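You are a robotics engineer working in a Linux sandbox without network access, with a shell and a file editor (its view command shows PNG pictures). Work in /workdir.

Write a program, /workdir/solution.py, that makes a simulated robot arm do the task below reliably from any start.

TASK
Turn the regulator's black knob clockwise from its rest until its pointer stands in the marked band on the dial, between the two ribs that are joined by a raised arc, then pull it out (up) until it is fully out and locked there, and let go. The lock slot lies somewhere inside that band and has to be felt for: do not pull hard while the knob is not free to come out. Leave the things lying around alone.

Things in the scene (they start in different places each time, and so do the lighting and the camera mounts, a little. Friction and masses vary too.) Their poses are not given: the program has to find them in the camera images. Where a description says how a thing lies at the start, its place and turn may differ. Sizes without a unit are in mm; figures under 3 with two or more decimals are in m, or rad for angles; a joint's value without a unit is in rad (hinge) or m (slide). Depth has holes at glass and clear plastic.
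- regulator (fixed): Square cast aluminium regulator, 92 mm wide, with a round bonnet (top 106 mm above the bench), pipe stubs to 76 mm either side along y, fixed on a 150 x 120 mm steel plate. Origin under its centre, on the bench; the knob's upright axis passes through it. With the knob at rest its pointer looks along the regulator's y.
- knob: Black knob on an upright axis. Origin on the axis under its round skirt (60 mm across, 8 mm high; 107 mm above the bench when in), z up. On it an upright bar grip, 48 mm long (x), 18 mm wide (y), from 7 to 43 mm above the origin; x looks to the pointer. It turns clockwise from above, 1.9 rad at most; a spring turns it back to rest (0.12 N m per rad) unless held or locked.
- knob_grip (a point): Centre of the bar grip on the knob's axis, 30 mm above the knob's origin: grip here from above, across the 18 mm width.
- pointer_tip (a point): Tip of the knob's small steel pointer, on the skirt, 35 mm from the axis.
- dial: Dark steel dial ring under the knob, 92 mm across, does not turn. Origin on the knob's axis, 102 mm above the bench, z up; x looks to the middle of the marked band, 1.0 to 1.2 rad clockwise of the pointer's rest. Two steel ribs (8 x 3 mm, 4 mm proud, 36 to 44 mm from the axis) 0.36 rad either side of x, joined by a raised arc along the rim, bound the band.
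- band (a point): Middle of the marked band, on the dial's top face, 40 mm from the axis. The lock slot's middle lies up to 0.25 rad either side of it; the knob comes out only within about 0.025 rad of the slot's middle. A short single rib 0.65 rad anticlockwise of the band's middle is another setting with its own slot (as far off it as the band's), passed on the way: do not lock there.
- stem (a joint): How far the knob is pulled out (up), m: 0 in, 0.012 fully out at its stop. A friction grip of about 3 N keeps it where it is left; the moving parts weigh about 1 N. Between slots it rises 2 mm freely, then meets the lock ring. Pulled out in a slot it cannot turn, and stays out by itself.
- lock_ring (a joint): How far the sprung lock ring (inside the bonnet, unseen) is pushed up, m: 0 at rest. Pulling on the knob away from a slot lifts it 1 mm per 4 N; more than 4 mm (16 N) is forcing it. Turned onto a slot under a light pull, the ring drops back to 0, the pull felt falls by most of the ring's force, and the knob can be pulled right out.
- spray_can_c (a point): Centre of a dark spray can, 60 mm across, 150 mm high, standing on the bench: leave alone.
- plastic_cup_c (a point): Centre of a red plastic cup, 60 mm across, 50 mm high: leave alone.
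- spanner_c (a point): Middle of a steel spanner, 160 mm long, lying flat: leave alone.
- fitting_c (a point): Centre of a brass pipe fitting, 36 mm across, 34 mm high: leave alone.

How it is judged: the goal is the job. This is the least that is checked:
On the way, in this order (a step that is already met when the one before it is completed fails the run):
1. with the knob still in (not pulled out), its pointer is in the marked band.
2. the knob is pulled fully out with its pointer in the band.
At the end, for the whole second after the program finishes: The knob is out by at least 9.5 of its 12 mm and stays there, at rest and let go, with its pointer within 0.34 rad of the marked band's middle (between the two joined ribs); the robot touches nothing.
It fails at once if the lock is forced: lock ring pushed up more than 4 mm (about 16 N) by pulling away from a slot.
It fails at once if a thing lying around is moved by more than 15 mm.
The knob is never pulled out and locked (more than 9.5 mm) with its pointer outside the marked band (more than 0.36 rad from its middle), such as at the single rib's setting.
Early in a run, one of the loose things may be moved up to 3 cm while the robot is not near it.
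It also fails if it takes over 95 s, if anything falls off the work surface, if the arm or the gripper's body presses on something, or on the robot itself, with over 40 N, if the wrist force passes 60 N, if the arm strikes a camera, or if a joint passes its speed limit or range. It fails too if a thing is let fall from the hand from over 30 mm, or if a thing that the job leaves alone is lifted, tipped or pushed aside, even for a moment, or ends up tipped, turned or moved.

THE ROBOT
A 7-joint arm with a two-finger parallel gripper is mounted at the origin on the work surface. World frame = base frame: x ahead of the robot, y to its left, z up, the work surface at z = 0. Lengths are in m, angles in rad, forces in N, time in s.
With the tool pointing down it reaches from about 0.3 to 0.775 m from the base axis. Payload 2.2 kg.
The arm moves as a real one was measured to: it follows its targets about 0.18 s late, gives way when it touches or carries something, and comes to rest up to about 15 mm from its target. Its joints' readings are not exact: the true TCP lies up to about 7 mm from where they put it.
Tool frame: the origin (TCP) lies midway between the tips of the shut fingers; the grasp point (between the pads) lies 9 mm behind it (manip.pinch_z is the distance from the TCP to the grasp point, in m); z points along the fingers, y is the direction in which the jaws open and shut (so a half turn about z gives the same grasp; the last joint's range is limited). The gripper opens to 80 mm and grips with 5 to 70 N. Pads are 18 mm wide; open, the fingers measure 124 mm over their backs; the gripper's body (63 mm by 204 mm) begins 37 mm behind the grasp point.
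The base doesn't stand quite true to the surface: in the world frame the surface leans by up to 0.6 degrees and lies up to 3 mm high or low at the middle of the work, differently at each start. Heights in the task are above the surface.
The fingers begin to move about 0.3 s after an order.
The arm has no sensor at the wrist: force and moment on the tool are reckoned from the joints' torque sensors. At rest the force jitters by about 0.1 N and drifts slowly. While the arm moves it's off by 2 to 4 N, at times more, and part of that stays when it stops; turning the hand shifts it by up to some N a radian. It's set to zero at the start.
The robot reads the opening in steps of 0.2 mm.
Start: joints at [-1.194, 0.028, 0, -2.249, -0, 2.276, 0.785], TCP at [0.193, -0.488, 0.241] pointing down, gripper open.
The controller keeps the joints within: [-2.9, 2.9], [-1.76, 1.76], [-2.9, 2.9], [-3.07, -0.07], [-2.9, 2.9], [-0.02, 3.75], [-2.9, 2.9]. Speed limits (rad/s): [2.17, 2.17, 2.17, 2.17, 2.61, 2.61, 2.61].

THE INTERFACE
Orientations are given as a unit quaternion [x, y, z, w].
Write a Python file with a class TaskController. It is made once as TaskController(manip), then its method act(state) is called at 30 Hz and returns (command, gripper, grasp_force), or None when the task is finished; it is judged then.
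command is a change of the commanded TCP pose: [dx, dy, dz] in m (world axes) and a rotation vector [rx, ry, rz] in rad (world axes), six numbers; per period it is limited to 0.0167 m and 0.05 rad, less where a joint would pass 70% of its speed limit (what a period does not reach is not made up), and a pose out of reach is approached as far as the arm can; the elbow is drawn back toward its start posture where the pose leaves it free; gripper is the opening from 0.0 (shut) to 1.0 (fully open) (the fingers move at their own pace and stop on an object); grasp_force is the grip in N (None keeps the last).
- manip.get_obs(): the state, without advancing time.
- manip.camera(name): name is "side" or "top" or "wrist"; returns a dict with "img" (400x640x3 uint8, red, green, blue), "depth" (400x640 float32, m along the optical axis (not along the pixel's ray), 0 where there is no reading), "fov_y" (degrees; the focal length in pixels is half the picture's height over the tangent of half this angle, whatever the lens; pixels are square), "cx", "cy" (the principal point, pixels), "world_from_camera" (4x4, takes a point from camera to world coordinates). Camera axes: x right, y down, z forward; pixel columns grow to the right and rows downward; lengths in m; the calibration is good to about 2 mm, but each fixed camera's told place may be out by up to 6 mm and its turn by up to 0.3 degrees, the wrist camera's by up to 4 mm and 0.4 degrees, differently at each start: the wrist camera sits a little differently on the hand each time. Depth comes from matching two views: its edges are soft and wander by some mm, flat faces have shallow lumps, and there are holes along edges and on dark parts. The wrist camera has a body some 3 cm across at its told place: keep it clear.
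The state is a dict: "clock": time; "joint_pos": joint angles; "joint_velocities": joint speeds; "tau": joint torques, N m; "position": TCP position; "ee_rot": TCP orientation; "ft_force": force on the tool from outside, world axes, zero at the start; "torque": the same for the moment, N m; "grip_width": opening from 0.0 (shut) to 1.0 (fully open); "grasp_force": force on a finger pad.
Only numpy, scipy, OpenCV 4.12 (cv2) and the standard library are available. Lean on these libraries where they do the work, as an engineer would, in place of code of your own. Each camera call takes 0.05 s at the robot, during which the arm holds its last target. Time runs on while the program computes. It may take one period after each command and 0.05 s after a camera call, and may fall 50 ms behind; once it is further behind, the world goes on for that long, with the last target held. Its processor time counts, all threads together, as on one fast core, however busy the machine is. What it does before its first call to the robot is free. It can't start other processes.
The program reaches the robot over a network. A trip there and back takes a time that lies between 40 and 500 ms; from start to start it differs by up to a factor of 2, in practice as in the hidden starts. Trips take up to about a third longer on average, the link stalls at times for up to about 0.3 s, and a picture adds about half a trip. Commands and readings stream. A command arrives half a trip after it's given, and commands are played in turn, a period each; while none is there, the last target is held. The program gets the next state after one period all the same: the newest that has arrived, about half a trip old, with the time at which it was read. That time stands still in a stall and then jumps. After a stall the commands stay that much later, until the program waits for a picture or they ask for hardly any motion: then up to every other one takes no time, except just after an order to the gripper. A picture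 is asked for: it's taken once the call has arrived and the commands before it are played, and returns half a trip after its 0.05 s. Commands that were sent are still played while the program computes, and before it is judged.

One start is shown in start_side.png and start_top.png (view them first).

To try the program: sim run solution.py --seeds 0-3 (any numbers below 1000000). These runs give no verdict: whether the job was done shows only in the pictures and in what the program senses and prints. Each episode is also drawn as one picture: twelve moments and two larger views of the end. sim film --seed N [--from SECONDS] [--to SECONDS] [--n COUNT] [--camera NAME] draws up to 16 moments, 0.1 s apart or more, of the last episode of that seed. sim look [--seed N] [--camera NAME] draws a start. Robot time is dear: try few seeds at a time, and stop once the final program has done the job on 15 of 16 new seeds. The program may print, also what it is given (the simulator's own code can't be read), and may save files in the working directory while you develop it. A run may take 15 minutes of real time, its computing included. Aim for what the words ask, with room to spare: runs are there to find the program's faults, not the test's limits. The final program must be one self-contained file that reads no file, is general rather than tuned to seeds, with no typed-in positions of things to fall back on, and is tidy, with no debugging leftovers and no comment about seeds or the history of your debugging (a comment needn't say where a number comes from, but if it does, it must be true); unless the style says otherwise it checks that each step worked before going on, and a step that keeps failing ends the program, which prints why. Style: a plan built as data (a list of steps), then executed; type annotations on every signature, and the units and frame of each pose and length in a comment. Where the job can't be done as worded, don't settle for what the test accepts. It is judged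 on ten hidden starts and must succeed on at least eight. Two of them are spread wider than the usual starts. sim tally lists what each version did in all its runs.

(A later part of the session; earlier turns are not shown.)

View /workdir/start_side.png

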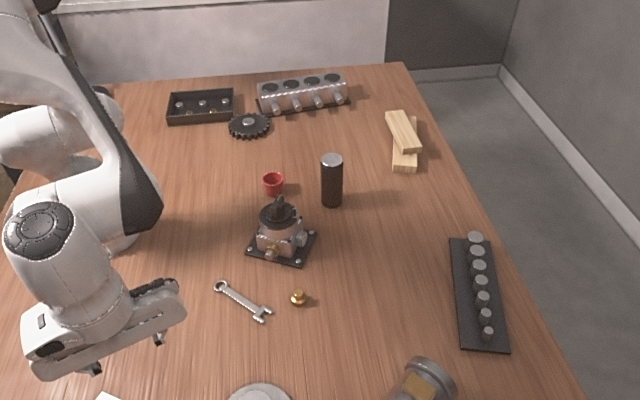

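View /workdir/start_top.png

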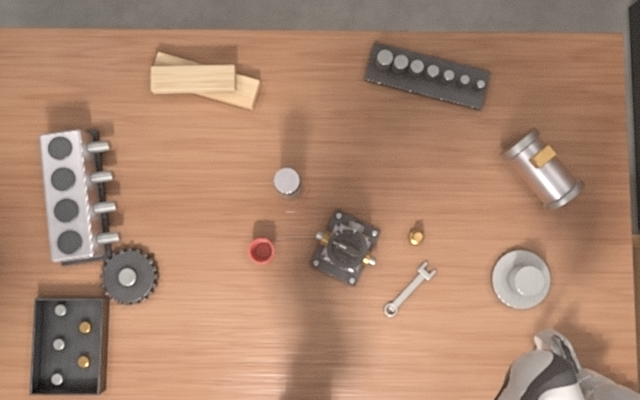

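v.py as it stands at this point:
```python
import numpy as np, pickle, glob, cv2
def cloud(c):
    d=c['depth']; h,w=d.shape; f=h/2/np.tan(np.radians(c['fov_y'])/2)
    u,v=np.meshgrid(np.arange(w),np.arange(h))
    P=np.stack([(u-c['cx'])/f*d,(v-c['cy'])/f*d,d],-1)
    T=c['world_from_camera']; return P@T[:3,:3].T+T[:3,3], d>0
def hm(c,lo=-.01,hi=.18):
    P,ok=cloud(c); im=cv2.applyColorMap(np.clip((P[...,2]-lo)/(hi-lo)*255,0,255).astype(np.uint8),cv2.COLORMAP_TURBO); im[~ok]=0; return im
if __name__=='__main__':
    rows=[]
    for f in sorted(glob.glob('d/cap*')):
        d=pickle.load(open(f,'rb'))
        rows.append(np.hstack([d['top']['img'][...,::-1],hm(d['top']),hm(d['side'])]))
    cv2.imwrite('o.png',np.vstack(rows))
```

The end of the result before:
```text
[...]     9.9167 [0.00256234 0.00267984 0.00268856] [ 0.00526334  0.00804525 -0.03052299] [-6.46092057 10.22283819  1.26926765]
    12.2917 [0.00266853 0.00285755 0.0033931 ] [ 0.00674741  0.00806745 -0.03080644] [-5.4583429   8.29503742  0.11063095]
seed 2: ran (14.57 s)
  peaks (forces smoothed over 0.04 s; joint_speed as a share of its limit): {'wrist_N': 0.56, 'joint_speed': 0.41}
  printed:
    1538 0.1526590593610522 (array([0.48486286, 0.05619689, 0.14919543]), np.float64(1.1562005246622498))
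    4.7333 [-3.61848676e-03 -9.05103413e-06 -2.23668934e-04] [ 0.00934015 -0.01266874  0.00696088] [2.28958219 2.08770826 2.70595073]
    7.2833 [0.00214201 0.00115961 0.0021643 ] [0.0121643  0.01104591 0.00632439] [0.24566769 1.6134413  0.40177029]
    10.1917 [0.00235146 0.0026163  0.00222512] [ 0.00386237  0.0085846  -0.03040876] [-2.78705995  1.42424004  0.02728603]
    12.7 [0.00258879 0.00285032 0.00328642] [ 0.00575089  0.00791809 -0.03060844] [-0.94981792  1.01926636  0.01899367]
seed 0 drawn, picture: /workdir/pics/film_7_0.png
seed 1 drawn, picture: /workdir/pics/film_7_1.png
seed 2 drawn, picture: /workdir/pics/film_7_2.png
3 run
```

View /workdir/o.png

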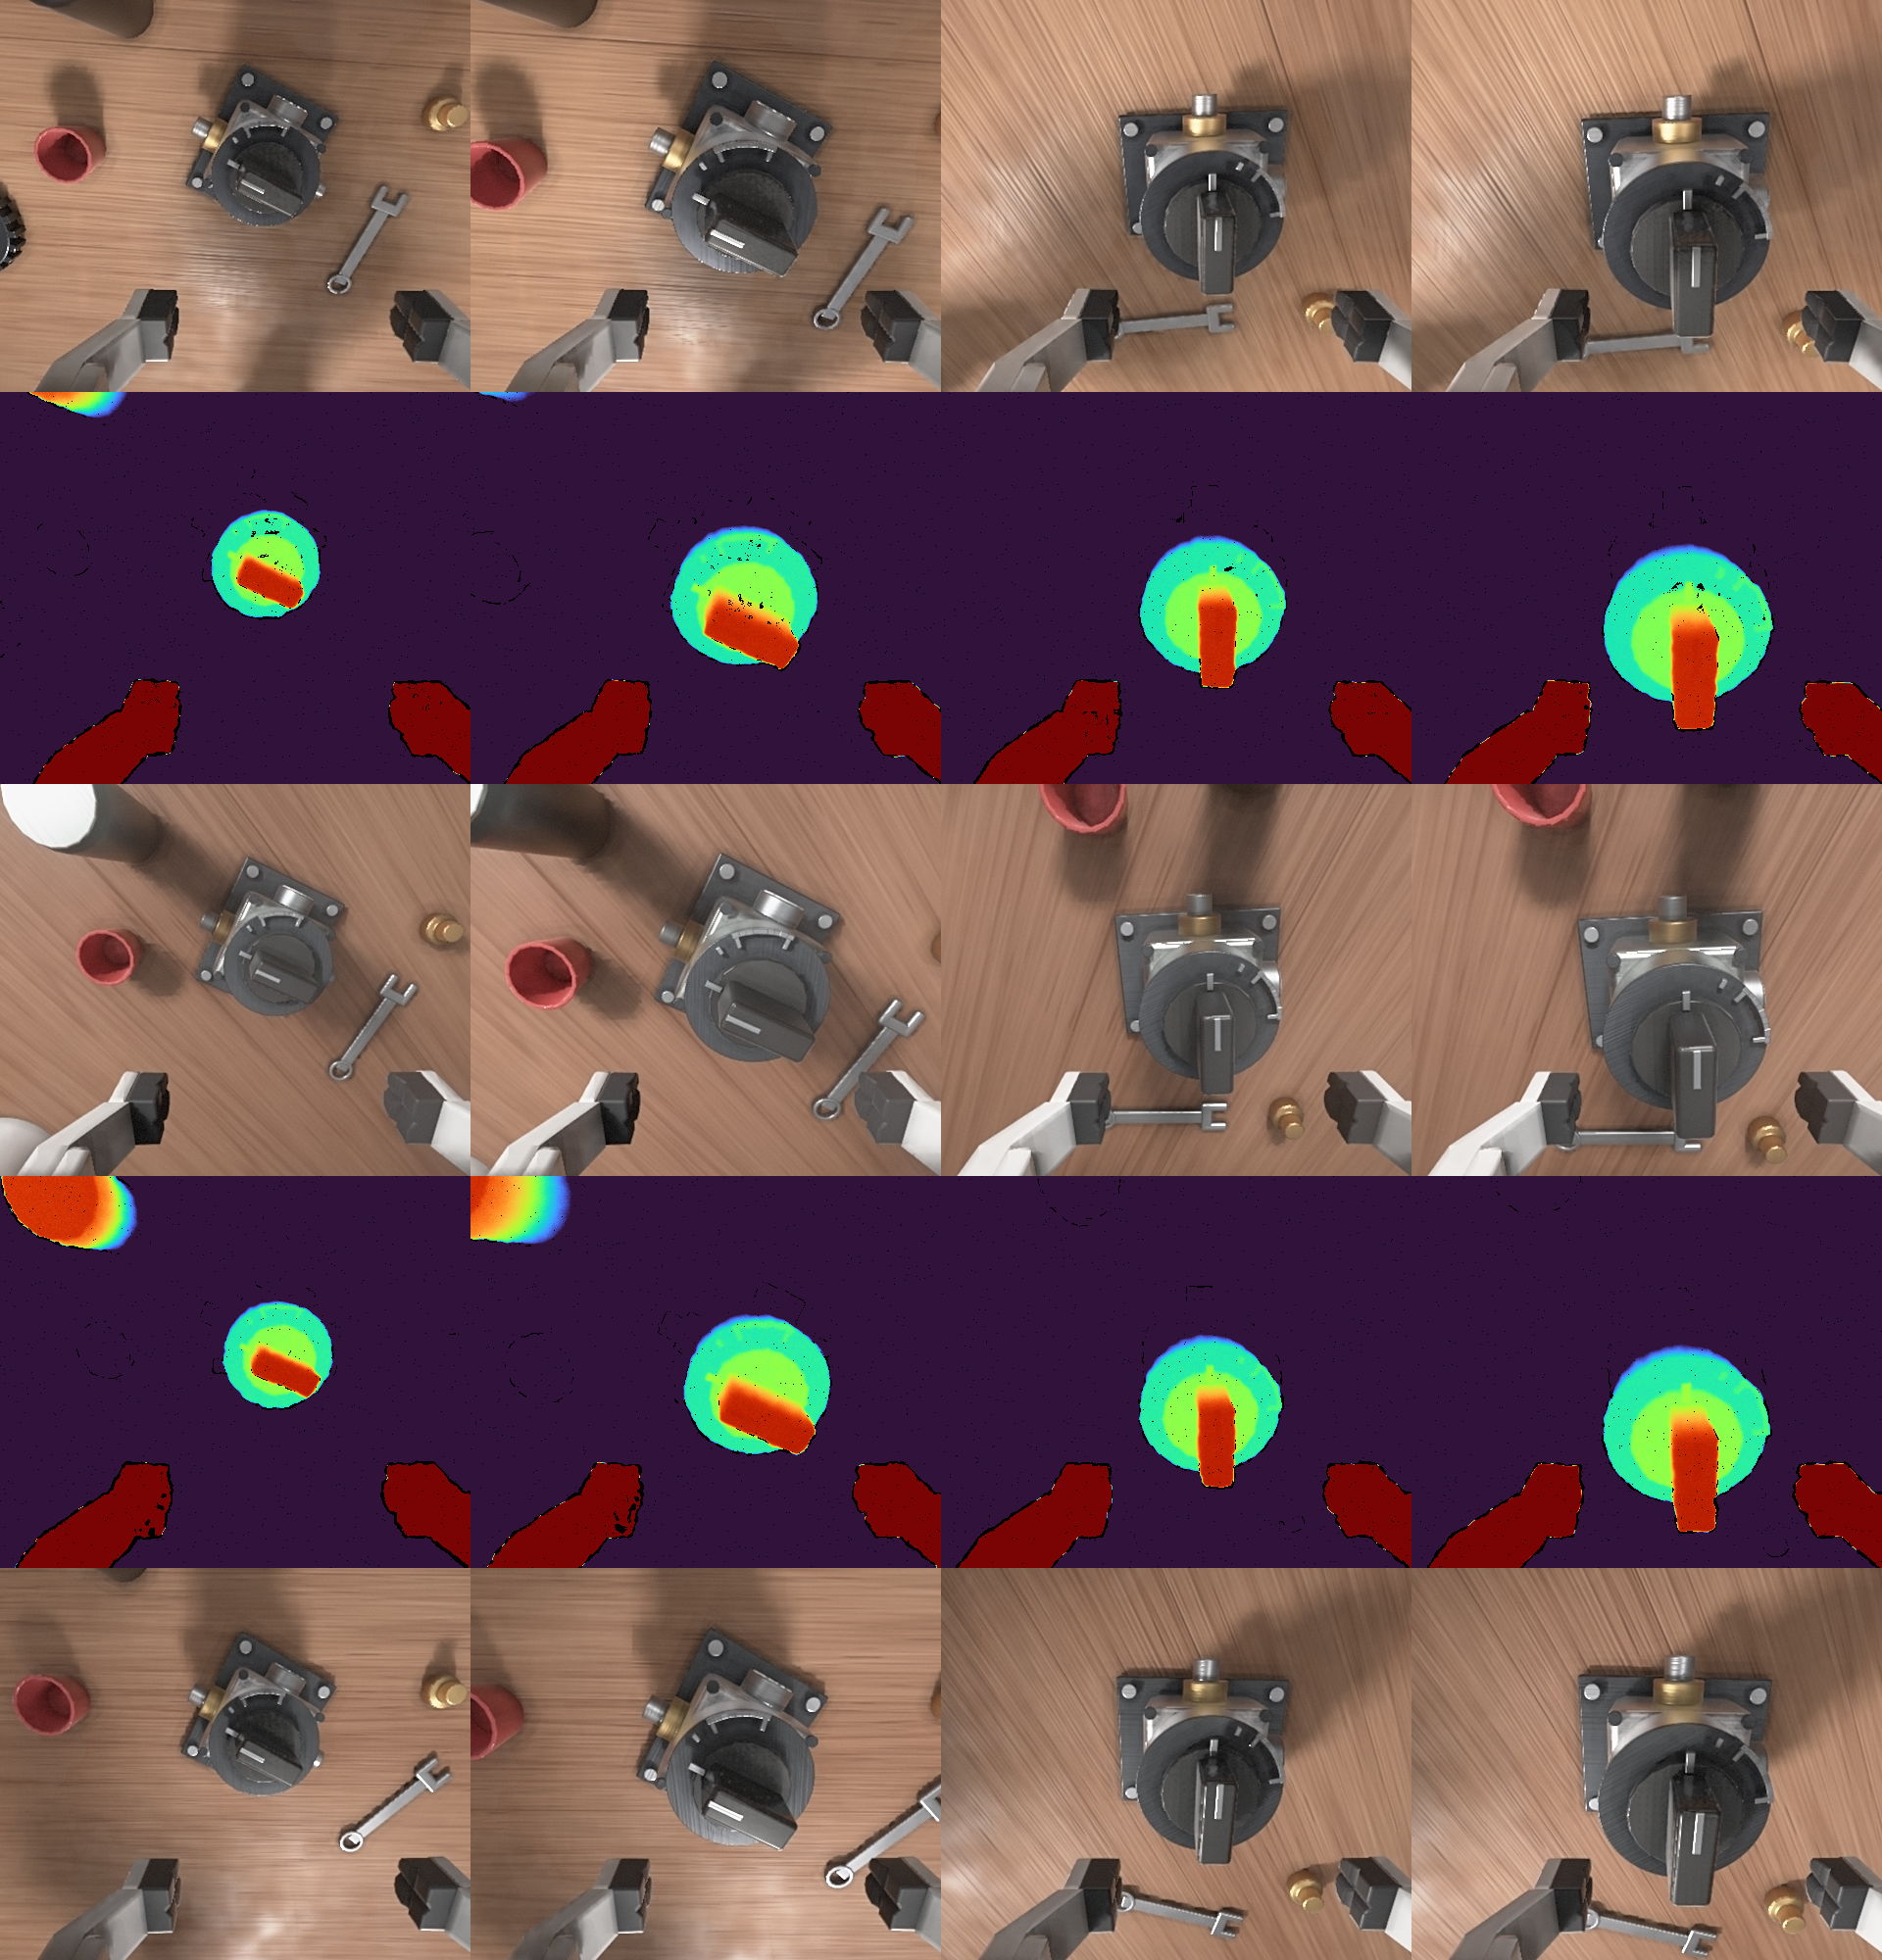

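```bash
cd /workdir; cat > pl.py <<'E'
import numpy as np, cv2
COL=[(0,0,220),(0,150,0),(220,0,0),(0,150,200),(180,0,180),(120,120,0),(0,0,0)]
def panel(t,Y,title,W=900,H=200):
    Y=np.asarray(Y,float).reshape(len(t),-1); im=np.full((H,W,3),255,np.uint8)
    lo,hi=np.nanmin(Y),np.nanmax(Y); hi+=1e-9
    X=lambda a:(50+(a-t[0])/(t[-1]-t[0])*(W-55))
    Yp=lambda a:(H-15-(a-lo)/(hi-lo)*(H-30))
    st=10**np.floor(np.log10((hi-lo)/2)); st*= 5 if (hi-lo)/st>15 else 2 if (hi-lo)/st>8 else 1
    for v in np.arange(np.ceil(lo/st)*st,hi,st):
        cv2.line(im,(50,int(Yp(v))),(W,int(Yp(v))),(220,)*3); cv2.putText(im,'%.3g'%round(v,6),(2,int(Yp(v))+4),0,.38,(0,0,0))
    for v in np.arange(np.ceil(t[0]),t[-1],1 if t[-1]-t[0]<25 else 2):
        cv2.line(im,(int(X(v)),0),(int(X(v)),H-12),(220,)*3); cv2.putText(im,'%d'%v,(int(X(v))-5,H-2),0,.35,(0,0,0))
    for k in range(Y.shape[1]): cv2.polylines(im,[np.c_[X(t),Yp(Y[:,k])].astype(np.int32)],False,COL[k],1,cv2.LINE_AA)
    cv2.putText(im,title,(55,12),0,.45,(0,0,0)); return im
E
cat > v3.py <<'E'
from v import *; from pl import *
from scipy.spatial.transform import Rotation as R
cols=[]
for f in sorted(glob.glob('d/ex1*')):
    d=pickle.load(open(f,'rb')); L=d['log']
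    g=lambda k:np.array([s[k] for s,_,_ in L]); t=g('clock'); p=np.array([l[1] for l in L]); y=np.array([l[2] for l in L])
    e=(R.from_quat(g('ee_rot'))*(R.from_euler('z',y[:,None])*R.from_euler('x',np.pi)).inv()).as_rotvec()
    cols.append(np.vstack([panel(t,a,n,640,240) for a,n in [(g('ft_force'),'F'),(g('torque'),'M'),(np.clip(g('position')-p,-.01,.01)*1e3,'dp'),(np.clip(e,-.06,.06),'dr'),(g('joint_pos'),'q')]]))
    for c,s in d['V']:
        P,ok=cloud(c); Rt=R.from_quat(s['ee_rot']).as_matrix(); Q=(P-s['position'])@Rt
        T=c['world_from_camera']; 
        o=[]
        for sg in(-1,1):
            q=Q[ok&(abs(Q[...,0])<.02)&(Q[...,1]*sg>.03)&(Q[...,1]*sg<.06)&(Q[...,2]>-.015)&(Q[...,2]<.008)]
            o.append(np.percentile(q,[3,50,97],axis=0).T.ravel()*1e3)
        print(np.round((T[:3,3]-s['position'])@Rt*1e3,1),np.round(o[0],1),np.round(o[1],1))
cv2.imwrite('o.png',np.hstack(cols))
E
python3 v3.py
```

View /workdir/o.png

```text
[ 73.6 -18.5 -91.4] [-12.5   5.3   6.3 -53.4 -43.8 -39.4 -14.7  -9.   -0.2] [-11.6   3.2   6.1  40.1  42.   54.  -14.8  -8.6   0.1]
[ 73.7 -18.4 -91.4] [-13.7   5.3   6.5 -53.9 -43.8 -39.1 -14.7  -9.3   0.2] [-11.2   3.5   6.2  40.4  42.2  54.1 -14.6  -8.3  -0.5]
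[ 73.6 -18.4 -91.4] [-12.1   5.4   6.5 -53.7 -44.  -39.2 -14.7  -9.5   0.6] [-11.8   3.2   6.1  40.3  42.2  53.8 -14.7  -8.4  -0.2]
[ 73.7 -18.4 -91.4] [-12.6   5.4   6.5 -53.7 -44.3 -39.2 -14.7  -9.5   1.3] [-11.8   3.4   6.1  40.2  42.   53.8 -14.7  -8.5  -0.2]
[ 73.6 -18.4 -91.4] [-10.6   6.3   7.4 -56.1 -46.9 -42.2 -14.7  -9.1   0.1] [-12.2   4.3   7.6  37.6  39.3  51.4 -14.7  -8.5   0.2]
[ 73.7 -18.4 -91.4] [-12.    6.3   7.4 -56.1 -47.1 -42.2 -14.7  -9.    0.3] [-12.4   4.4   7.6  37.5  39.4  52.  -14.7  -8.5  -0. ]
[ 73.7 -18.4 -91.4] [-12.7   6.3   7.4 -56.2 -46.6 -42.2 -14.7  -9.1   1.1] [-11.7   4.4   7.6  37.6  39.4  51.4 -14.7  -8.5   0.1]
[ 73.7 -18.4 -91.4] [-11.5   6.3   7.5 -56.2 -46.5 -42.2 -14.7  -9.1   0.1] [-11.    4.5   7.7  37.6  39.3  51.8 -14.7  -8.5   0.4]
[ 73.8 -18.3 -91. ] [-10.3   6.3   7.4 -52.3 -42.4 -37.5 -14.6  -9.4  -0. ] [-11.    4.5   7.5  42.   43.8  55.2 -14.7  -8.8  -0.9]
[ 73.7 -18.4 -91.2] [-10.4   6.2   7.2 -52.4 -42.7 -37.7 -14.6  -9.3   2.4] [-10.4   4.5   7.2  41.9  43.6  55.2 -14.7  -8.7  -1.4]
[ 73.1 -18.3 -91. ] [-11.2   5.5   6.5 -53.  -42.7 -37.7 -14.7  -9.5   0.3] [-12.    3.6   6.7  41.7  43.5  55.  -14.8  -8.8  -1.3]
[ 73.7 -18.4 -91.4] [ -9.9   6.2   7.2 -53.4 -43.  -38.  -14.8  -9.6   0.8] [-11.8   4.2   7.2  41.5  43.3  55.1 -14.7  -8.8  -1.1]
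```

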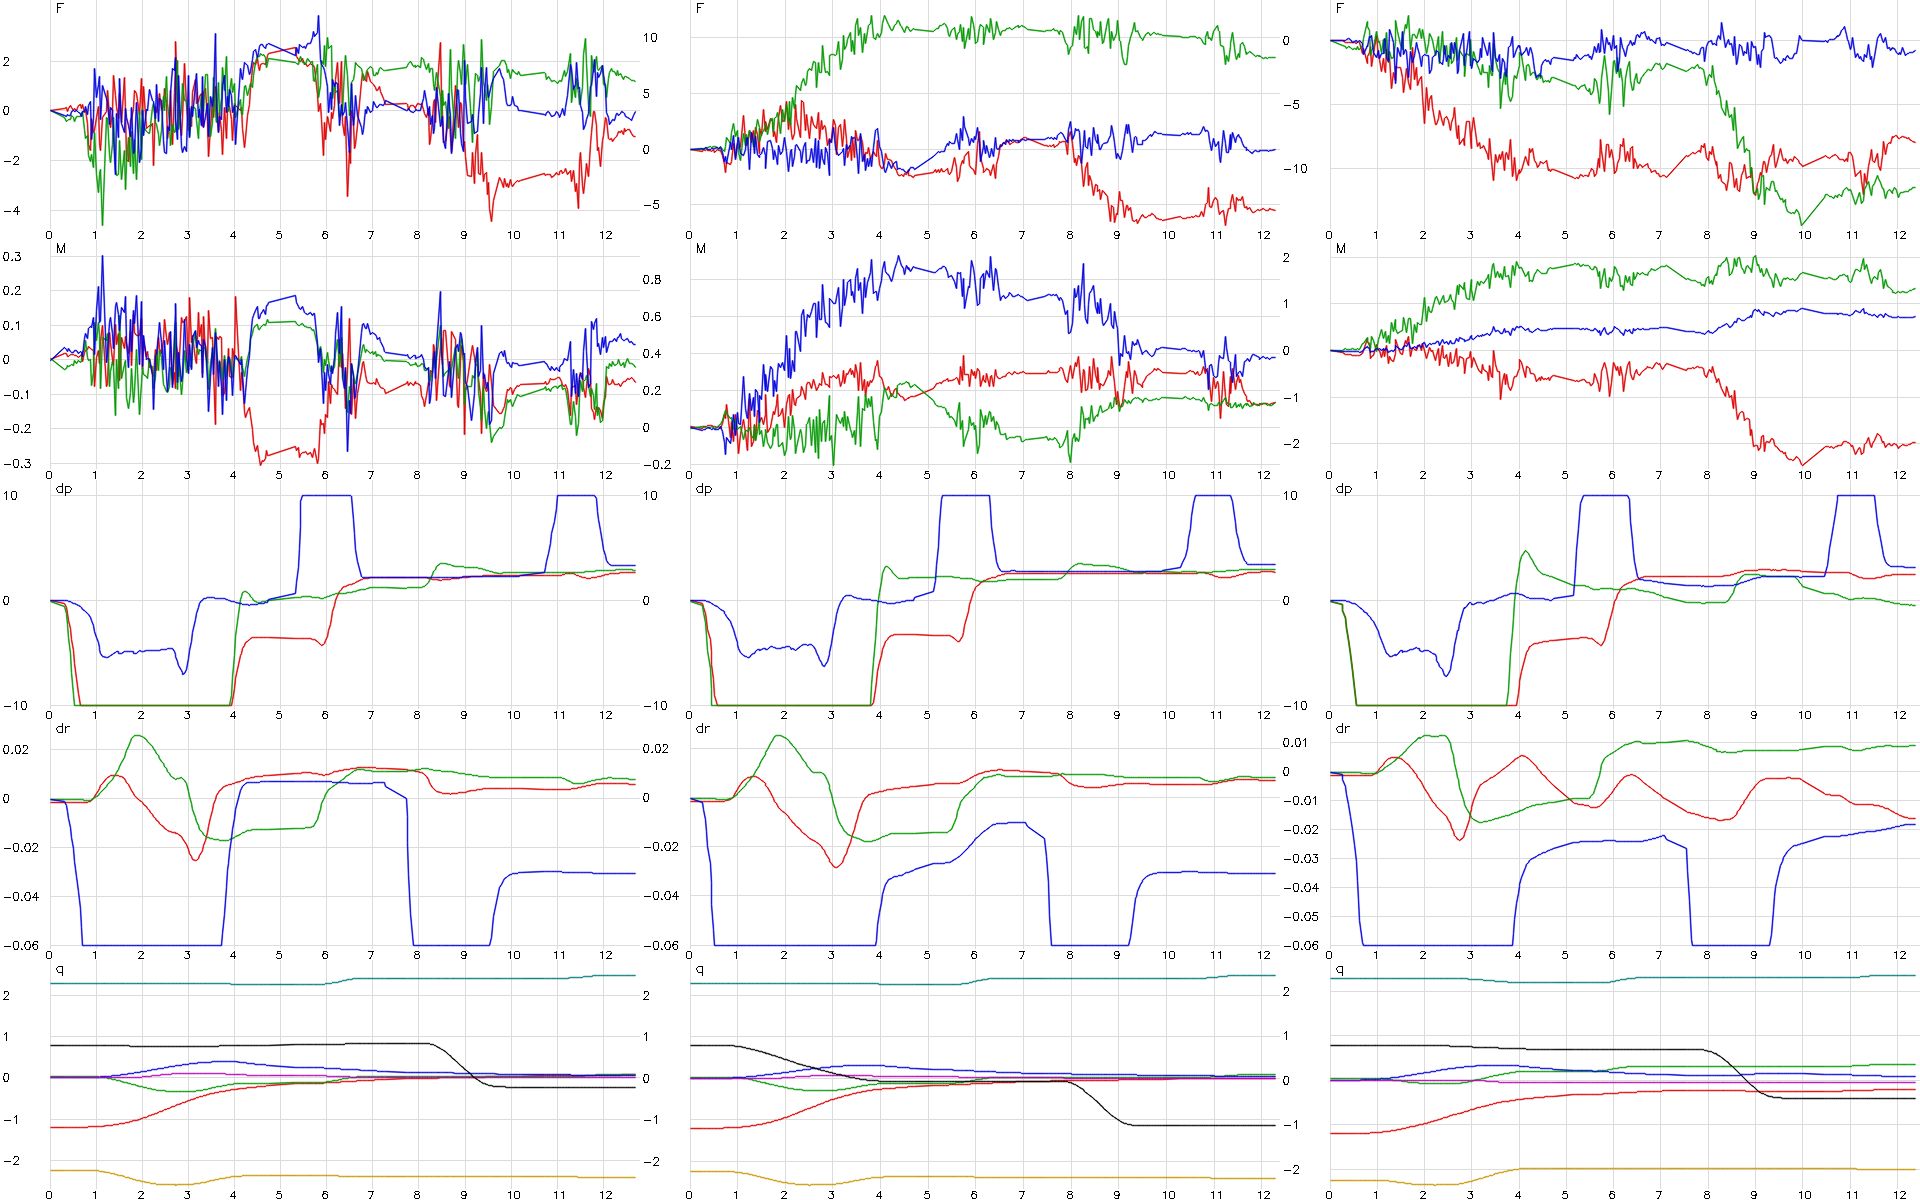

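```bash
cd /workdir; cat > v4.py <<'E'
from v import *; import time
from scipy.spatial.transform import Rotation as R
from scipy.optimize import least_squares
def sd(*d):
    d=np.stack(d,-1); return np.linalg.norm(np.maximum(d,0),axis=-1)+np.minimum(d.max(-1),0)
def res(x,P):
    q=P-x[:3]; c,s=np.cos(x[3]),np.sin(x[3]); u=c*q[:,0]+s*q[:,1]; v=-s*q[:,0]+c*q[:,1]; r=np.hypot(u,v); z=q[:,2]
    return np.minimum.reduce([sd(abs(u)-.024,abs(v)-.009,z-.043),sd(r-.03,z-.008),sd(r-.046,z+.005)])
def proj(c,P):
    T=c['world_from_camera']; q=(P-T[:3,3])@T[:3,:3]; f=200/np.tan(np.radians(c['fov_y'])/2)
    return (q[...,0]/q[...,2]*f+c['cx']).astype(np.float32),(q[...,1]/q[...,2]*f+c['cy']).astype(np.float32)
rows=[];fr=[]
for f in sorted(glob.glob('d/ex1*')):
    d=pickle.load(open(f,'rb')); print(f,d['c'],d['a'])
    for k,(c,s) in enumerate(d['V']):
        P,ok=cloud(c); c0=d['c']
        p=P[ok&(np.hypot(*(P[...,:2]-c0[:2]).transpose(2,0,1))<.055)&(P[...,2]>c0[2]-.06)&(P[...,2]<c0[2]+.015)]
        p=p[::max(1,len(p)//2500)]; t0=time.time()
        r=least_squares(res,np.r_[c0[:2],c0[2]-.043,d['a']],args=(p,),loss='cauchy',f_scale=.001,x_scale=[1,1,1,40]); x=r.x
        q=p-x[:3]; rr=np.hypot(q[:,0],q[:,1])
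        print(np.round(x[:3]*1e3,1),round(x[3],3),'mad',np.round(np.median(abs(r.fun))*1e3,2),'%.3f'%(time.time()-t0),'dial,skirt,top',np.round([np.median(q[(rr>.033)&(rr<.043),2])*1e3,np.median(q[(rr>.025)&(rr<.028),2])*1e3,np.median(q[q[:,2]>.04,2])*1e3],1))
        A,Rr=np.meshgrid(x[3]-np.arange(-.5,2,.005),np.arange(.05,.025,-.00025))
        G=np.stack([x[0]+Rr*np.cos(A),x[1]+Rr*np.sin(A),0*A+x[2]-.001],-1); u,v=proj(c,G)
        im=cv2.remap(c['img'][...,::-1].copy(),u,v,cv2.INTER_LINEAR); z=cv2.remap(np.where(ok,P[...,2],np.nan).astype(np.float32),u,v,cv2.INTER_LINEAR)
        z=cv2.applyColorMap(np.clip(np.nan_to_num((z-x[2]+.008)/.014)*255,0,255).astype(np.uint8),cv2.COLORMAP_TURBO)
        Rt=R.from_quat(s['ee_rot']).as_matrix(); Q=(P-s['position'])@Rt; q=Q[ok&(abs(Q[...,0])<.03)&(abs(Q[...,1])<.07)&(abs(Q[...,1])>.03)&(Q[...,2]<.01)&(Q[...,2]>-.03)]
        e=np.zeros((100,400,3),np.uint8)
        for j,sg in enumerate((-1,1)):
            a=q[q[:,1]*sg>0]; e[np.clip((a[:,2]*2500+80).astype(int),0,99),np.clip((a[:,0]*2500+50).astype(int),0,99)+j*100]=255
            a=a[a[:,2]>-.015]; e[np.clip(((abs(a[:,1])-.03)*2500).astype(int),0,99),np.clip((a[:,0]*2500+50).astype(int),0,99)+200+j*100]=255
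        rows.append(np.hstack([im,z,e]))
cv2.imwrite('o.png',np.vstack(rows))
E
python3 v4.py
```

View /workdir/o.png

```text
d/ex1_484.pkl [0.48486286 0.05619689 0.14919543] 1.1562005246622498
[484.4  48.9 113.5] 1.177 mad 1.15 0.219 dial,skirt,top [-4.6  4.5 40.1]
[484.   51.6 110.3] 1.168 mad 1.47 0.232 dial,skirt,top [-1.8  7.3 41.7]
[487.6  49.2 109.9] 1.17 mad 1.39 0.116 dial,skirt,top [-1.4  7.3 42.2]
[487.3  50.  109.7] 1.184 mad 1.29 0.117 dial,skirt,top [-1.3  7.6 42.3]
d/ex1_489.pkl [0.48980104 0.02311351 0.14166106] 2.006208328339778
[501.1  11.1 111.1] 2.025 mad 1.51 0.524 dial,skirt,top [-2.1  7.  41.9]
[500.7  12.7 113.5] 2.025 mad 0.94 0.177 dial,skirt,top [-4.5  5.  40.3]
[503.2  10.6 113.4] 2.008 mad 1.09 0.164 dial,skirt,top [-4.4  5.  40.3]
[502.6  11.6 110.6] 2.023 mad 1.08 0.145 dial,skirt,top [-1.7  7.5 42.4]
d/ex1_593.pkl [ 0.59379802 -0.08138619  0.15062633] 1.1331599246230322
[592.7 -88.5 117.3] 1.089 mad 1.07 0.097 dial,skirt,top [-4.6  4.5 40.3]
[592.8 -86.5 114.2] 1.087 mad 1.33 0.118 dial,skirt,top [-1.6  7.4 42. ]
[596.3 -88.6 116.8] 1.094 mad 1.02 0.138 dial,skirt,top [-4.5  4.5 40.2]
[595.9 -87.3 113.9] 1.088 mad 1.25 0.113 dial,skirt,top [-1.5  7.6 42.3]
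```

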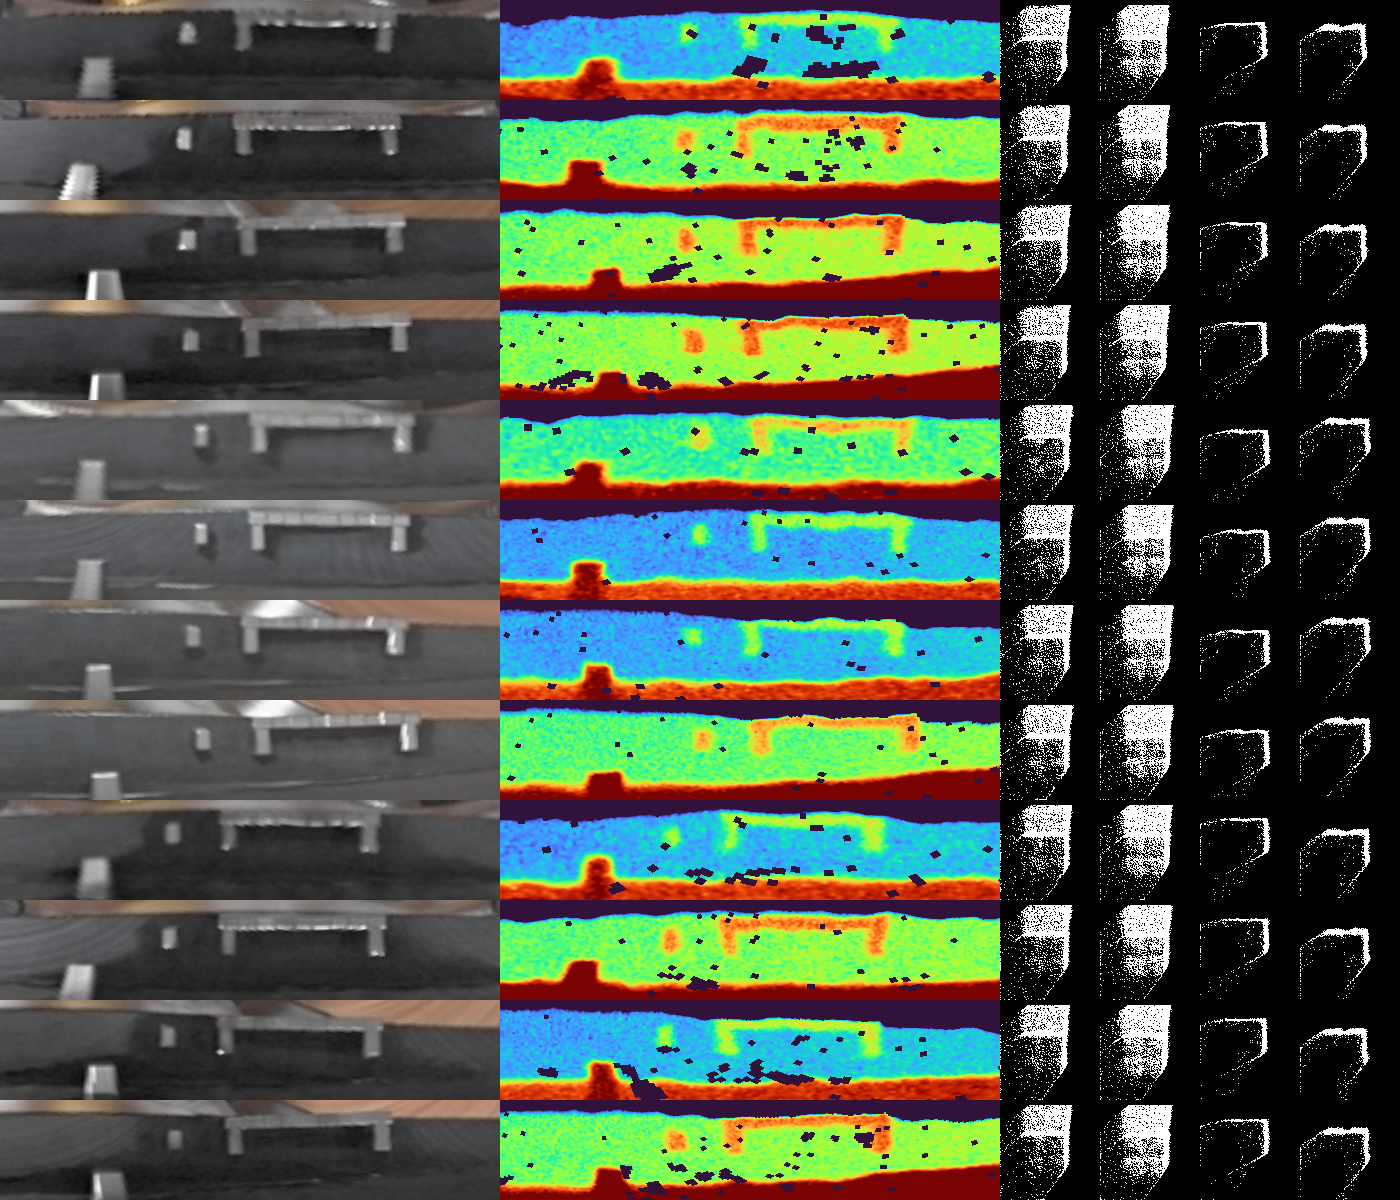

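```bash
cd /workdir; cat > solution.py <<'E'
"""Turn the regulator's knob into the marked band, feel for the lock slot, pull the knob out.

Units are m, rad, N and s. Positions are in the world (base) frame unless a comment says otherwise.
A yaw is an angle about world z from world x, anticlockwise from above, so a clockwise turn lowers
it. The hand always points down; its yaw is that of the tool's x axis, which lies along the bar grip.
"""
from __future__ import annotations

from collections import deque
from dataclasses import dataclass
from typing import Any, Callable, Iterator, Optional

import cv2
import numpy as np
from scipy.optimize import least_squares
from scipy.spatial.transform import Rotation

Command = tuple[np.ndarray, float, Optional[float]]  # pose change (m, rad; world), opening, grip (N)
Motion = Iterator[Command]

PERIOD = 1 / 30  # s

# Knob and dial: m, in the knob's frame (origin under the skirt, x to the pointer, z up), knob in.
KNOB_HEIGHT = 0.107  # of that origin above the bench
BAR_HALF_LENGTH, BAR_HALF_WIDTH, BAR_TOP = 0.024, 0.009, 0.043
SKIRT_RADIUS, SKIRT_TOP = 0.030, 0.008
DIAL_RADIUS, DIAL_TOP = 0.046, -0.001
GRIP_HEIGHT = 0.030
RIB_HEIGHT = 0.004  # above the dial's face
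RIB_ANGLE = 0.36  # rad, either side of the band's middle
BAND_TURNS = (0.92, 1.28)  # rad clockwise from rest in which the band's middle is looked for

# Hand.
CAMERA_AHEAD = 0.07  # m, of the wrist camera along the tool's x
SURVEY_HEIGHT = 0.10  # m, TCP above the knob's origin
HOVER_HEIGHT = 0.07  # m, TCP above the knob's origin
OPENING = 0.7  # share of the full opening
GRIP_FORCE = 50.0  # N
LAST_JOINT_CENTRE = np.pi / 4  # rad, last joint when the hand's yaw is the first joint's angle

# Feeling for the slot.
SWEEP = 0.31  # rad, either side of the band's middle
SWEEP_SPEED = 0.06  # rad/s


class StepFailed(Exception):
    """A step's check did not pass; the message says why."""


def require(condition: bool, reason: str) -> None:
    if not condition:
        raise StepFailed(reason)


def wrap(angle: float) -> float:
    """The same direction, in rad within [-pi, pi)."""
    return (angle + np.pi) % (2 * np.pi) - np.pi


def heading(yaw: float) -> np.ndarray:
    """Level unit vector at a yaw (rad), world frame."""
    return np.array([np.cos(yaw), np.sin(yaw), 0.0])


def up(height: float) -> np.ndarray:
    """Vertical offset of a height (m), world frame."""
    return np.array([0.0, 0.0, height])


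# ---------------------------------------------------------------- seeing


@dataclass
class Knob:
    origin: np.ndarray  # m, world: where the knob's origin is when it is in
    yaw: float  # rad, world: direction of the bar
    stem: float = 0.0  # m, pulled out


def point_cloud(shot: dict[str, Any]) -> np.ndarray:
    """The pixels that have a depth, as N x 3 points (m, world)."""
    depth = shot["depth"]
    rows, cols = np.nonzero(depth > 0)
    focal = depth.shape[0] / 2 / np.tan(np.radians(shot["fov_y"]) / 2)  # pixels
    rays = np.c_[(cols - shot["cx"]) / focal, (rows - shot["cy"]) / focal, np.ones(len(rows))]
    pose = shot["world_from_camera"]
    return (rays * depth[rows, cols, None]) @ pose[:3, :3].T + pose[:3, 3]


def find_knob(cloud: np.ndarray) -> Knob:
    """Rough knob pose: the place in a height map of the bench that best matches the regulator."""
    cell = 0.004  # m
    edges = [np.arange(0.15, 0.95, cell), np.arange(-0.7, 0.7, cell)]  # m, world x and y
    points = cloud[(cloud[:, 2] > -0.03) & (cloud[:, 2] < 0.4)]
    count = np.histogram2d(points[:, 0], points[:, 1], edges)[0]
    total = np.histogram2d(points[:, 0], points[:, 1], edges, weights=points[:, 2])[0]
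    heights = (total / np.maximum(count, 1)).astype(np.float32)  # m, world z

    half = 22  # cells
    radius = cell * np.hypot(*np.mgrid[-half:half + 1, -half:half + 1])  # m
    template = KNOB_HEIGHT * np.clip((0.07 - radius) / 0.025, 0, 1)
    template += BAR_TOP * np.clip((0.03 - radius) / 0.025, 0, 1)
    misfit = cv2.matchTemplate(heights, template.astype(np.float32), cv2.TM_SQDIFF)
    row, col = np.unravel_index(np.argmin(misfit), misfit.shape)
    require(np.sqrt(misfit[row, col] / template.size) < 0.03, "nothing looks like the regulator")

    centre = np.array([edges[0][row + half], edges[1][col + half]]) + cell / 2  # m, world x y
    near = points[np.linalg.norm(points[:, :2] - centre, axis=1) < 0.04]
    top = np.percentile(near[:, 2], 95)  # m, world z
    require(abs(top - KNOB_HEIGHT - BAR_TOP) < 0.025, "no knob on top of the regulator")
    bar = near[near[:, 2] > top - 0.012, :2]
    along = np.linalg.eigh(np.cov(bar.T))[1][:, -1]
    return Knob(np.r_[bar.mean(axis=0), top - BAR_TOP], float(np.arctan2(along[1], along[0])))


def surface_distance(pose: np.ndarray, points: np.ndarray) -> np.ndarray:
    """Signed distance (m) of world points from the knob and dial; pose is x, y, z, yaw, stem."""
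    def solid(*beyond_faces: np.ndarray) -> np.ndarray:
        beyond = np.array(beyond_faces)
        return np.linalg.norm(np.maximum(beyond, 0), axis=0) + np.minimum(beyond.max(axis=0), 0)

    x, y, z = Rotation.from_euler("z", -pose[3]).as_matrix() @ (points - pose[:3]).T  # m, knob frame
    radius, on_knob = np.hypot(x, y), z - pose[4]
    return np.minimum.reduce([
        solid(abs(x) - BAR_HALF_LENGTH, abs(y) - BAR_HALF_WIDTH, on_knob - BAR_TOP),
        solid(radius - SKIRT_RADIUS, on_knob - SKIRT_TOP),
        solid(radius - DIAL_RADIUS, z - DIAL_TOP),
    ])


def fit_knob(cloud: np.ndarray, guess: Knob) -> Knob:
    """Refine a knob pose on a close view."""
    pose = np.r_[guess.origin, guess.yaw, guess.stem]
    for reach, below, scale in ((0.065, 0.020, 0.004), (0.052, 0.008, 0.001)):  # m
        offset = cloud - pose[:3]
        points = cloud[(np.hypot(offset[:, 0], offset[:, 1]) < reach)
                       & (offset[:, 2] > -below) & (offset[:, 2] < BAR_TOP + pose[4] + below)]
        require(len(points) > 2000, "the wrist camera does not see the knob")
        fit = least_squares(surface_distance, pose, args=(points[::len(points) // 2000],),
                            loss="cauchy", f_scale=scale, x_scale=[1, 1, 1, 40, 1],
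                            ftol=1e-4, max_nfev=40)
        pose = fit.x
    require(np.median(abs(fit.fun)) < 0.001, "what the wrist camera sees does not fit the knob")
    return Knob(pose[:3], float(pose[3]), float(pose[4]))


def find_band(cloud: np.ndarray, knob: Knob, rest_yaws: list[float]) -> tuple[float, float]:
    """Which of the candidate rest yaws is the pointer's, and the turn to the band's middle (rad)."""
    offset = cloud - knob.origin - up(DIAL_TOP)  # m, from the centre of the dial's face
    radius = np.hypot(offset[:, 0], offset[:, 1])
    ring = offset[(radius > 0.0365) & (radius < 0.041) & (abs(offset[:, 2]) < 2 * RIB_HEIGHT)]
    require(len(ring) > 200, "the dial is not in view")
    yaws = np.arctan2(ring[:, 1], ring[:, 0])

    def height(at: np.ndarray) -> np.ndarray:
        """Smoothed height (m) of the ring at world yaws (rad)."""
        weights = np.exp(-0.5 * (wrap(yaws - at[:, None]) / 0.025) ** 2)
        return weights @ ring[:, 2] / (weights.sum(axis=1) + 0.1)

    def proud(at: np.ndarray) -> np.ndarray:
        """How far (m) the ring stands above its surroundings at world yaws (rad)."""
        return height(at) - (height(at - 0.14) + height(at + 0.14)) / 2

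    turns = np.arange(*BAND_TURNS, 0.005)
    ribs = np.array([[proud(rest - turns + side * RIB_ANGLE) for side in (-1, 1)] for rest in rest_yaws])
    score = ribs.mean(axis=1)
    which, best = np.unravel_index(np.argmax(score), score.shape)
    require(ribs[which, :, best].min() > RIB_HEIGHT / 5, "the band's two ribs were not found")
    return rest_yaws[which], float(turns[best])


# ---------------------------------------------------------------- moving


class Arm:
    """The commanded pose, the newest readings, and motions that give one command per period."""

    def __init__(self, state: dict[str, Any]) -> None:
        self.history: deque[dict[str, Any]] = deque(maxlen=90)
        self.yaw = 0.0  # rad, world, measured, continuous
        self.update(state)
        self.target = self.position.copy()  # m, world, commanded TCP
        self.target_yaw = self.yaw  # rad, world, commanded
        self.opening = 1.0

    def update(self, state: dict[str, Any]) -> None:
        self.clock = state["clock"]  # s
        self.position = np.array(state["position"])  # m, world, measured TCP
        self.joints = state["joint_pos"]  # rad
        self.width = 0.08 * state["grip_width"]  # m
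        tool_x = Rotation.from_quat(state["ee_rot"]).apply([1.0, 0.0, 0.0])
        self.yaw += wrap(np.arctan2(tool_x[1], tool_x[0]) - self.yaw)
        if not self.history or self.clock > self.history[-1]["clock"]:
            self.history.append({"clock": self.clock, "position": self.position, "yaw": self.yaw,
                                 "pull": -state["ft_force"][2], "width": self.width})

    def recent(self, key: str, span: float) -> np.ndarray:
        """The readings of the last span seconds."""
        return np.array([past[key] for past in self.history if past["clock"] >= self.clock - span])

    def pull(self, span: float = 0.2) -> float:
        """Mean force (N) with which the hand pulls up, the sensor's offset included."""
        return float(self.recent("pull", span).mean())

    def nudge(self, shift: np.ndarray, turn: float = 0.0) -> Command:
        """Change the commanded pose by a shift (m, world) and a yaw (rad)."""
        self.target = self.target + shift
        self.target_yaw += turn
        return np.r_[shift, 0.0, 0.0, turn], self.opening, GRIP_FORCE

    def hold(self, duration: float) -> Motion:
        end = self.clock + duration
        while self.clock < end:
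            yield self.nudge(np.zeros(3))

    def settle(self) -> Motion:
        """Wait for the commands to be played and for the arm to come to rest."""
        yield from self.hold(0.7)
        end = self.clock + 1.5
        while self.clock < end and (np.ptp(self.recent("position", 0.2), axis=0).max() > 0.0003
                                    or np.ptp(self.recent("yaw", 0.2)) > 0.004):
            yield self.nudge(np.zeros(3))

    def glide(self, target: np.ndarray, yaw: float, speed: float = 0.2, turn_speed: float = 0.75) -> Motion:
        """Ease the commanded pose to a target (m, world) and yaw (rad) at mean speeds (m/s, rad/s)."""
        shift, turn = target - self.target, yaw - self.target_yaw
        duration = max(np.linalg.norm(shift) / speed, abs(turn) / turn_speed, 0.5)
        progress = (1 - np.cos(np.linspace(0, np.pi, int(duration / PERIOD) + 2))) / 2
        for share in np.diff(progress):
            yield self.nudge(share * shift, share * turn)

    def move(self, target: np.ndarray, yaw: float, speed: float = 0.2) -> Motion:
        """Move through free space to a TCP position (m, world) and yaw (rad), and check the arrival."""
        yield from self.glide(target, yaw, speed)
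        yield from self.settle()
        require(np.linalg.norm(self.position - target) < 0.025 and abs(self.yaw - yaw) < 0.15,
                "the arm did not reach its target")

    def set_opening(self, opening: float) -> Motion:
        self.opening = opening
        yield from self.hold(0.9)
        end = self.clock + 2.0
        while self.clock < end and np.ptp(self.recent("width", 0.25)) > 0.0003:
            yield self.nudge(np.zeros(3))


# ---------------------------------------------------------------- the job


@dataclass(frozen=True)
class Step:
    name: str
    action: Callable[[], Motion]  # raises StepFailed if its check does not pass


class TaskController:
    def __init__(self, manip: Any) -> None:
        self.manip = manip
        self.arm = Arm(manip.get_obs())
        self.plan = [
            Step("locate", self.locate),
            Step("survey", self.survey),
            Step("centre", self.centre),
            Step("grasp", self.grasp),
            Step("turn", self.turn),
            Step("feel", self.feel),
        ]
        self.commands = self.execute()

    def act(self, state: dict[str, Any]) -> Optional[Command]:
        self.arm.update(state)
        return next(self.commands, None)

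    def execute(self) -> Motion:
        for step in self.plan:
            try:
                yield from step.action()
                print(step.name, self.arm.clock)
            except StepFailed as failure:
                print(step.name, failure)
                return

    def look(self, camera: str) -> np.ndarray:
        return point_cloud(self.manip.camera(camera))

    def hand_yaw(self, bar_yaw: float) -> float:
        """The hand yaw (rad) along the bar that best centres the last joint over the whole turn."""
        natural = np.arctan2(self.knob.origin[1], self.knob.origin[0]) + LAST_JOINT_CENTRE + 0.7
        return natural + wrap(2 * (bar_yaw - natural)) / 2

    def locate(self) -> Motion:
        self.knob = find_knob(self.look("top"))
        yield self.arm.nudge(np.zeros(3))

    def survey(self) -> Motion:
        arm = self.arm
        arm.opening = 1.0
        yaw = self.hand_yaw(self.knob.yaw) - 1.4
        yield from arm.move(self.knob.origin + up(SURVEY_HEIGHT + 0.02) - CAMERA_AHEAD * heading(yaw), yaw)
        cloud = self.look("wrist")
        self.knob = fit_knob(cloud, self.knob)
        self.pointer_yaw, self.band_turn = find_band(cloud, self.knob, [self.knob.yaw, self.knob.yaw + np.pi])
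        self.rest_yaw = self.hand_yaw(self.knob.yaw)
        print(self.knob, self.pointer_yaw, self.band_turn)

    def centre(self) -> Motion:
        arm = self.arm
        seen, turned = [], []
        for yaw in (self.rest_yaw - self.band_turn - SWEEP, self.rest_yaw):
            yield from arm.move(self.knob.origin + up(HOVER_HEIGHT), yaw)
            cloud = self.look("wrist")
            knob = fit_knob(cloud, self.knob)
            print(knob, find_band(cloud, knob, [knob.yaw, knob.yaw + np.pi]))
            seen.append(knob.origin)
            turned.append(Rotation.from_euler("z", arm.yaw).as_matrix()[:2, :2])
        error = np.linalg.solve(turned[1] - turned[0], (seen[1] - seen[0])[:2])
        print("camera error", error)
        self.knob.origin = seen[1] - np.r_[turned[1] @ error, 0]

    def grasp(self) -> Motion:
        arm = self.arm
        arm.opening = OPENING
        goal = self.knob.origin + up(GRIP_HEIGHT - self.manip.pinch_z)
        yield from arm.glide(arm.target + goal + up(0.012) - arm.position, arm.target_yaw + self.rest_yaw - arm.yaw, 0.04)
        yield from arm.settle()
        print(arm.position - goal, arm.yaw - self.rest_yaw)
        yield from arm.glide(arm.target + goal - arm.position, arm.target_yaw + self.rest_yaw - arm.yaw, 0.02)
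        yield from arm.settle()
        print(arm.position - goal, arm.yaw - self.rest_yaw)
        yield from arm.set_opening(0.0)
        print(arm.position - goal, arm.yaw - self.rest_yaw, arm.width)

    def turn(self) -> Motion:
        arm = self.arm
        goal = self.rest_yaw - self.band_turn - SWEEP
        yield from arm.glide(arm.target, goal - 0.04, turn_speed=0.4)
        yield from arm.settle()
        print(arm.yaw - goal)

    def feel(self) -> Motion:
        arm = self.arm
        z0, f0 = arm.position[2], arm.pull()
        t0 = arm.clock
        while arm.position[2] - z0 < 0.003 and arm.pull() - f0 < 10 and arm.clock - t0 < 12:
            yield arm.nudge(up(0.002 * PERIOD))
        yield from arm.settle()
        for _ in range(int(0.75 / SWEEP_SPEED / PERIOD)):
            yield arm.nudge(up(0), SWEEP_SPEED * PERIOD)
            if arm.target_yaw - arm.yaw > 0.2:
                break
        yield from arm.settle()
E
cat > tail.py <<'E'

import pickle as _pk
_Base = TaskController
class TaskController(_Base):
    def __init__(s, m):
        s._log=[]; s._shots=[]
        class M:
            pinch_z=m.pinch_z
            get_obs=m.get_obs
            def camera(_, n):
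                c=m.camera(n); s._shots.append((n,c)); return c
        super().__init__(M())
    def act(s, st):
        r=super().act(st)
        s._log.append((st,s.arm.target.copy(),s.arm.target_yaw,s.arm.yaw))
        if r is None:
            k=getattr(s,'knob',None); name='/workdir/d/r_%d_%d.pkl'%((k.origin[0]*100,k.origin[1]*100) if k else (0,0))
            print(name)
            _pk.dump(dict(log=s._log,shots=s._shots,vars={a:b for a,b in vars(s).items() if isinstance(b,(float,np.ndarray))},origin=k and k.origin),open(name,'wb'))
        return r
E
cat > p.py <<'E'
import sys,pickle,glob,os; from pl import *
t0=float(sys.argv[1]); cols=[]
for f in (sys.argv[2:] or sorted(glob.glob('d/r_*'),key=os.path.getmtime)[-3:]):
    d=pickle.load(open(f,'rb')); L=[l for l in d['log'] if l[0]['clock']>t0]
    g=lambda k:np.array([l[0][k] for l in L]); t=g('clock'); p=np.array([l[1] for l in L]); y=np.array([l[2:4] for l in L]); o=d['origin']+[0,0,.0212]
    b=d['vars']['rest_yaw']-d['vars']['band_turn']; F=g('ft_force')
    cols.append(np.vstack([panel(t,a,n,660,220) for a,n in [(-F[:,2],f+' pull'),(np.clip((np.c_[g('position')[:,2],p[:,2]]-o[2])*1e3,-9,30),'z, cmd'),(np.clip(y-b,-.5,.5),'yawcmd,yaw'),(np.clip(y[:,0]-y[:,1],-.2,.2),'yaw lag'),(g('torque')[:,2],'Mz'),(F[:,:2],'Fxy'),(np.c_[g('position')[:,:2]-o[:2],p[:,:2]-o[:2]]*1e3,'xy, cmd')]]))
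cv2.imwrite('o.png',np.hstack(cols))
E
cat > t1.py <<'E'
from solution import *; import pickle,glob,time
for f in sorted(glob.glob('d/cap*')): print(find_knob(point_cloud(pickle.load(open(f,'rb'))['top'])))
for f in sorted(glob.glob('d/ex1*')):
    d=pickle.load(open(f,'rb')); t=time.time(); k0=find_knob(point_cloud(d['top'])); print(k0,time.time()-t)
    for c,s in d['V']:
        t=time.time(); cl=point_cloud(c); k=fit_knob(cl,k0); print('  ',k,find_band(cl,k,[k.yaw,k.yaw+np.pi]),time.time()-t)
E
python3 t1.py
```

```text
Knob(origin=array([ 0.5990854 , -0.04094469,  0.10454857]), yaw=1.5752640052234865, stem=0.0)
Knob(origin=array([0.49017778, 0.02301786, 0.1013225 ]), yaw=2.0213052441297976, stem=0.0)
Knob(origin=array([ 0.59396978, -0.08119425,  0.10998806]), yaw=1.1185096714919254, stem=0.0)
Knob(origin=array([0.48479508, 0.05600017, 0.10869909]), yaw=1.146958892674551, stem=0.0)
Knob(origin=array([0.48479508, 0.05600017, 0.10869909]), yaw=1.146958892674551, stem=0.0) 0.15566134452819824
   Knob(origin=array([0.48459825, 0.04910665, 0.10992327]), yaw=1.1778643663689508, stem=-0.0001963288150651352) (1.1778643663689508, 1.0950000000000002) 0.3531227111816406
   Knob(origin=array([0.48391086, 0.05149082, 0.1095884 ]), yaw=1.1676786692835972, stem=-0.0002857219836683918) (1.1676786692835972, 1.08) 0.48164987564086914
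   Knob(origin=array([0.48747657, 0.04907406, 0.10936025]), yaw=1.1802981887183865, stem=-0.00021551036305658802) (1.1802981887183865, 1.0850000000000002) 0.41246676445007324
   Knob(origin=array([0.48708759, 0.04992246, 0.10923161]), yaw=1.167583590061434, stem=-0.0002279604937364812) (1.167583590061434, 1.08) 0.36571383476257324
Knob(origin=array([0.49017778, 0.02301786, 0.1013225 ]), yaw=2.0213052441297976, stem=0.0) 0.13243651390075684
   Knob(origin=array([0.50132277, 0.01092775, 0.11007487]), yaw=2.0280190053193525, stem=-0.0001113815147655973) (2.0280190053193525, 1.1550000000000002) 0.23606014251708984
   Knob(origin=array([0.50071167, 0.01303914, 0.10999477]), yaw=2.0269479647813644, stem=-9.069704810386406e-05) (2.0269479647813644, 1.1600000000000001) 0.28668665885925293
   Knob(origin=array([0.50289388, 0.0107785 , 0.10991344]), yaw=2.0091878094172047, stem=5.1049319988681675e-05) (2.0091878094172047, 1.1500000000000004) 0.3038804531097412
   Knob(origin=array([0.50261533, 0.0117222 , 0.10986143]), yaw=2.0214309487366213, stem=7.770402151194048e-05) (2.0214309487366213, 1.1650000000000003) 0.6370484828948975
Knob(origin=array([ 0.59396978, -0.08119425,  0.10998806]), yaw=1.1185096714919254, stem=0.0) 0.21820354461669922
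   Knob(origin=array([ 0.59308372, -0.08826844,  0.11367634]), yaw=1.0879084097705736, stem=-0.00021410546281977157) (1.0879084097705736, 1.0150000000000001) 0.2680497169494629
   Knob(origin=array([ 0.5927195 , -0.0865471 ,  0.11355688]), yaw=1.086604168872692, stem=-0.00019125013079333717) (1.086604168872692, 1.0050000000000001) 0.3753485679626465
   Knob(origin=array([ 0.59607747, -0.08834916,  0.11322216]), yaw=1.100683978115866, stem=-7.17129864379267e-05) (1.100683978115866, 1.0250000000000001) 0.35285019874572754
   Knob(origin=array([ 0.59594872, -0.08735489,  0.11328182]), yaw=1.0902256379062838, stem=-7.792289662957316e-05) (1.0902256379062838, 1.0150000000000001) 0.40218615531921387
```

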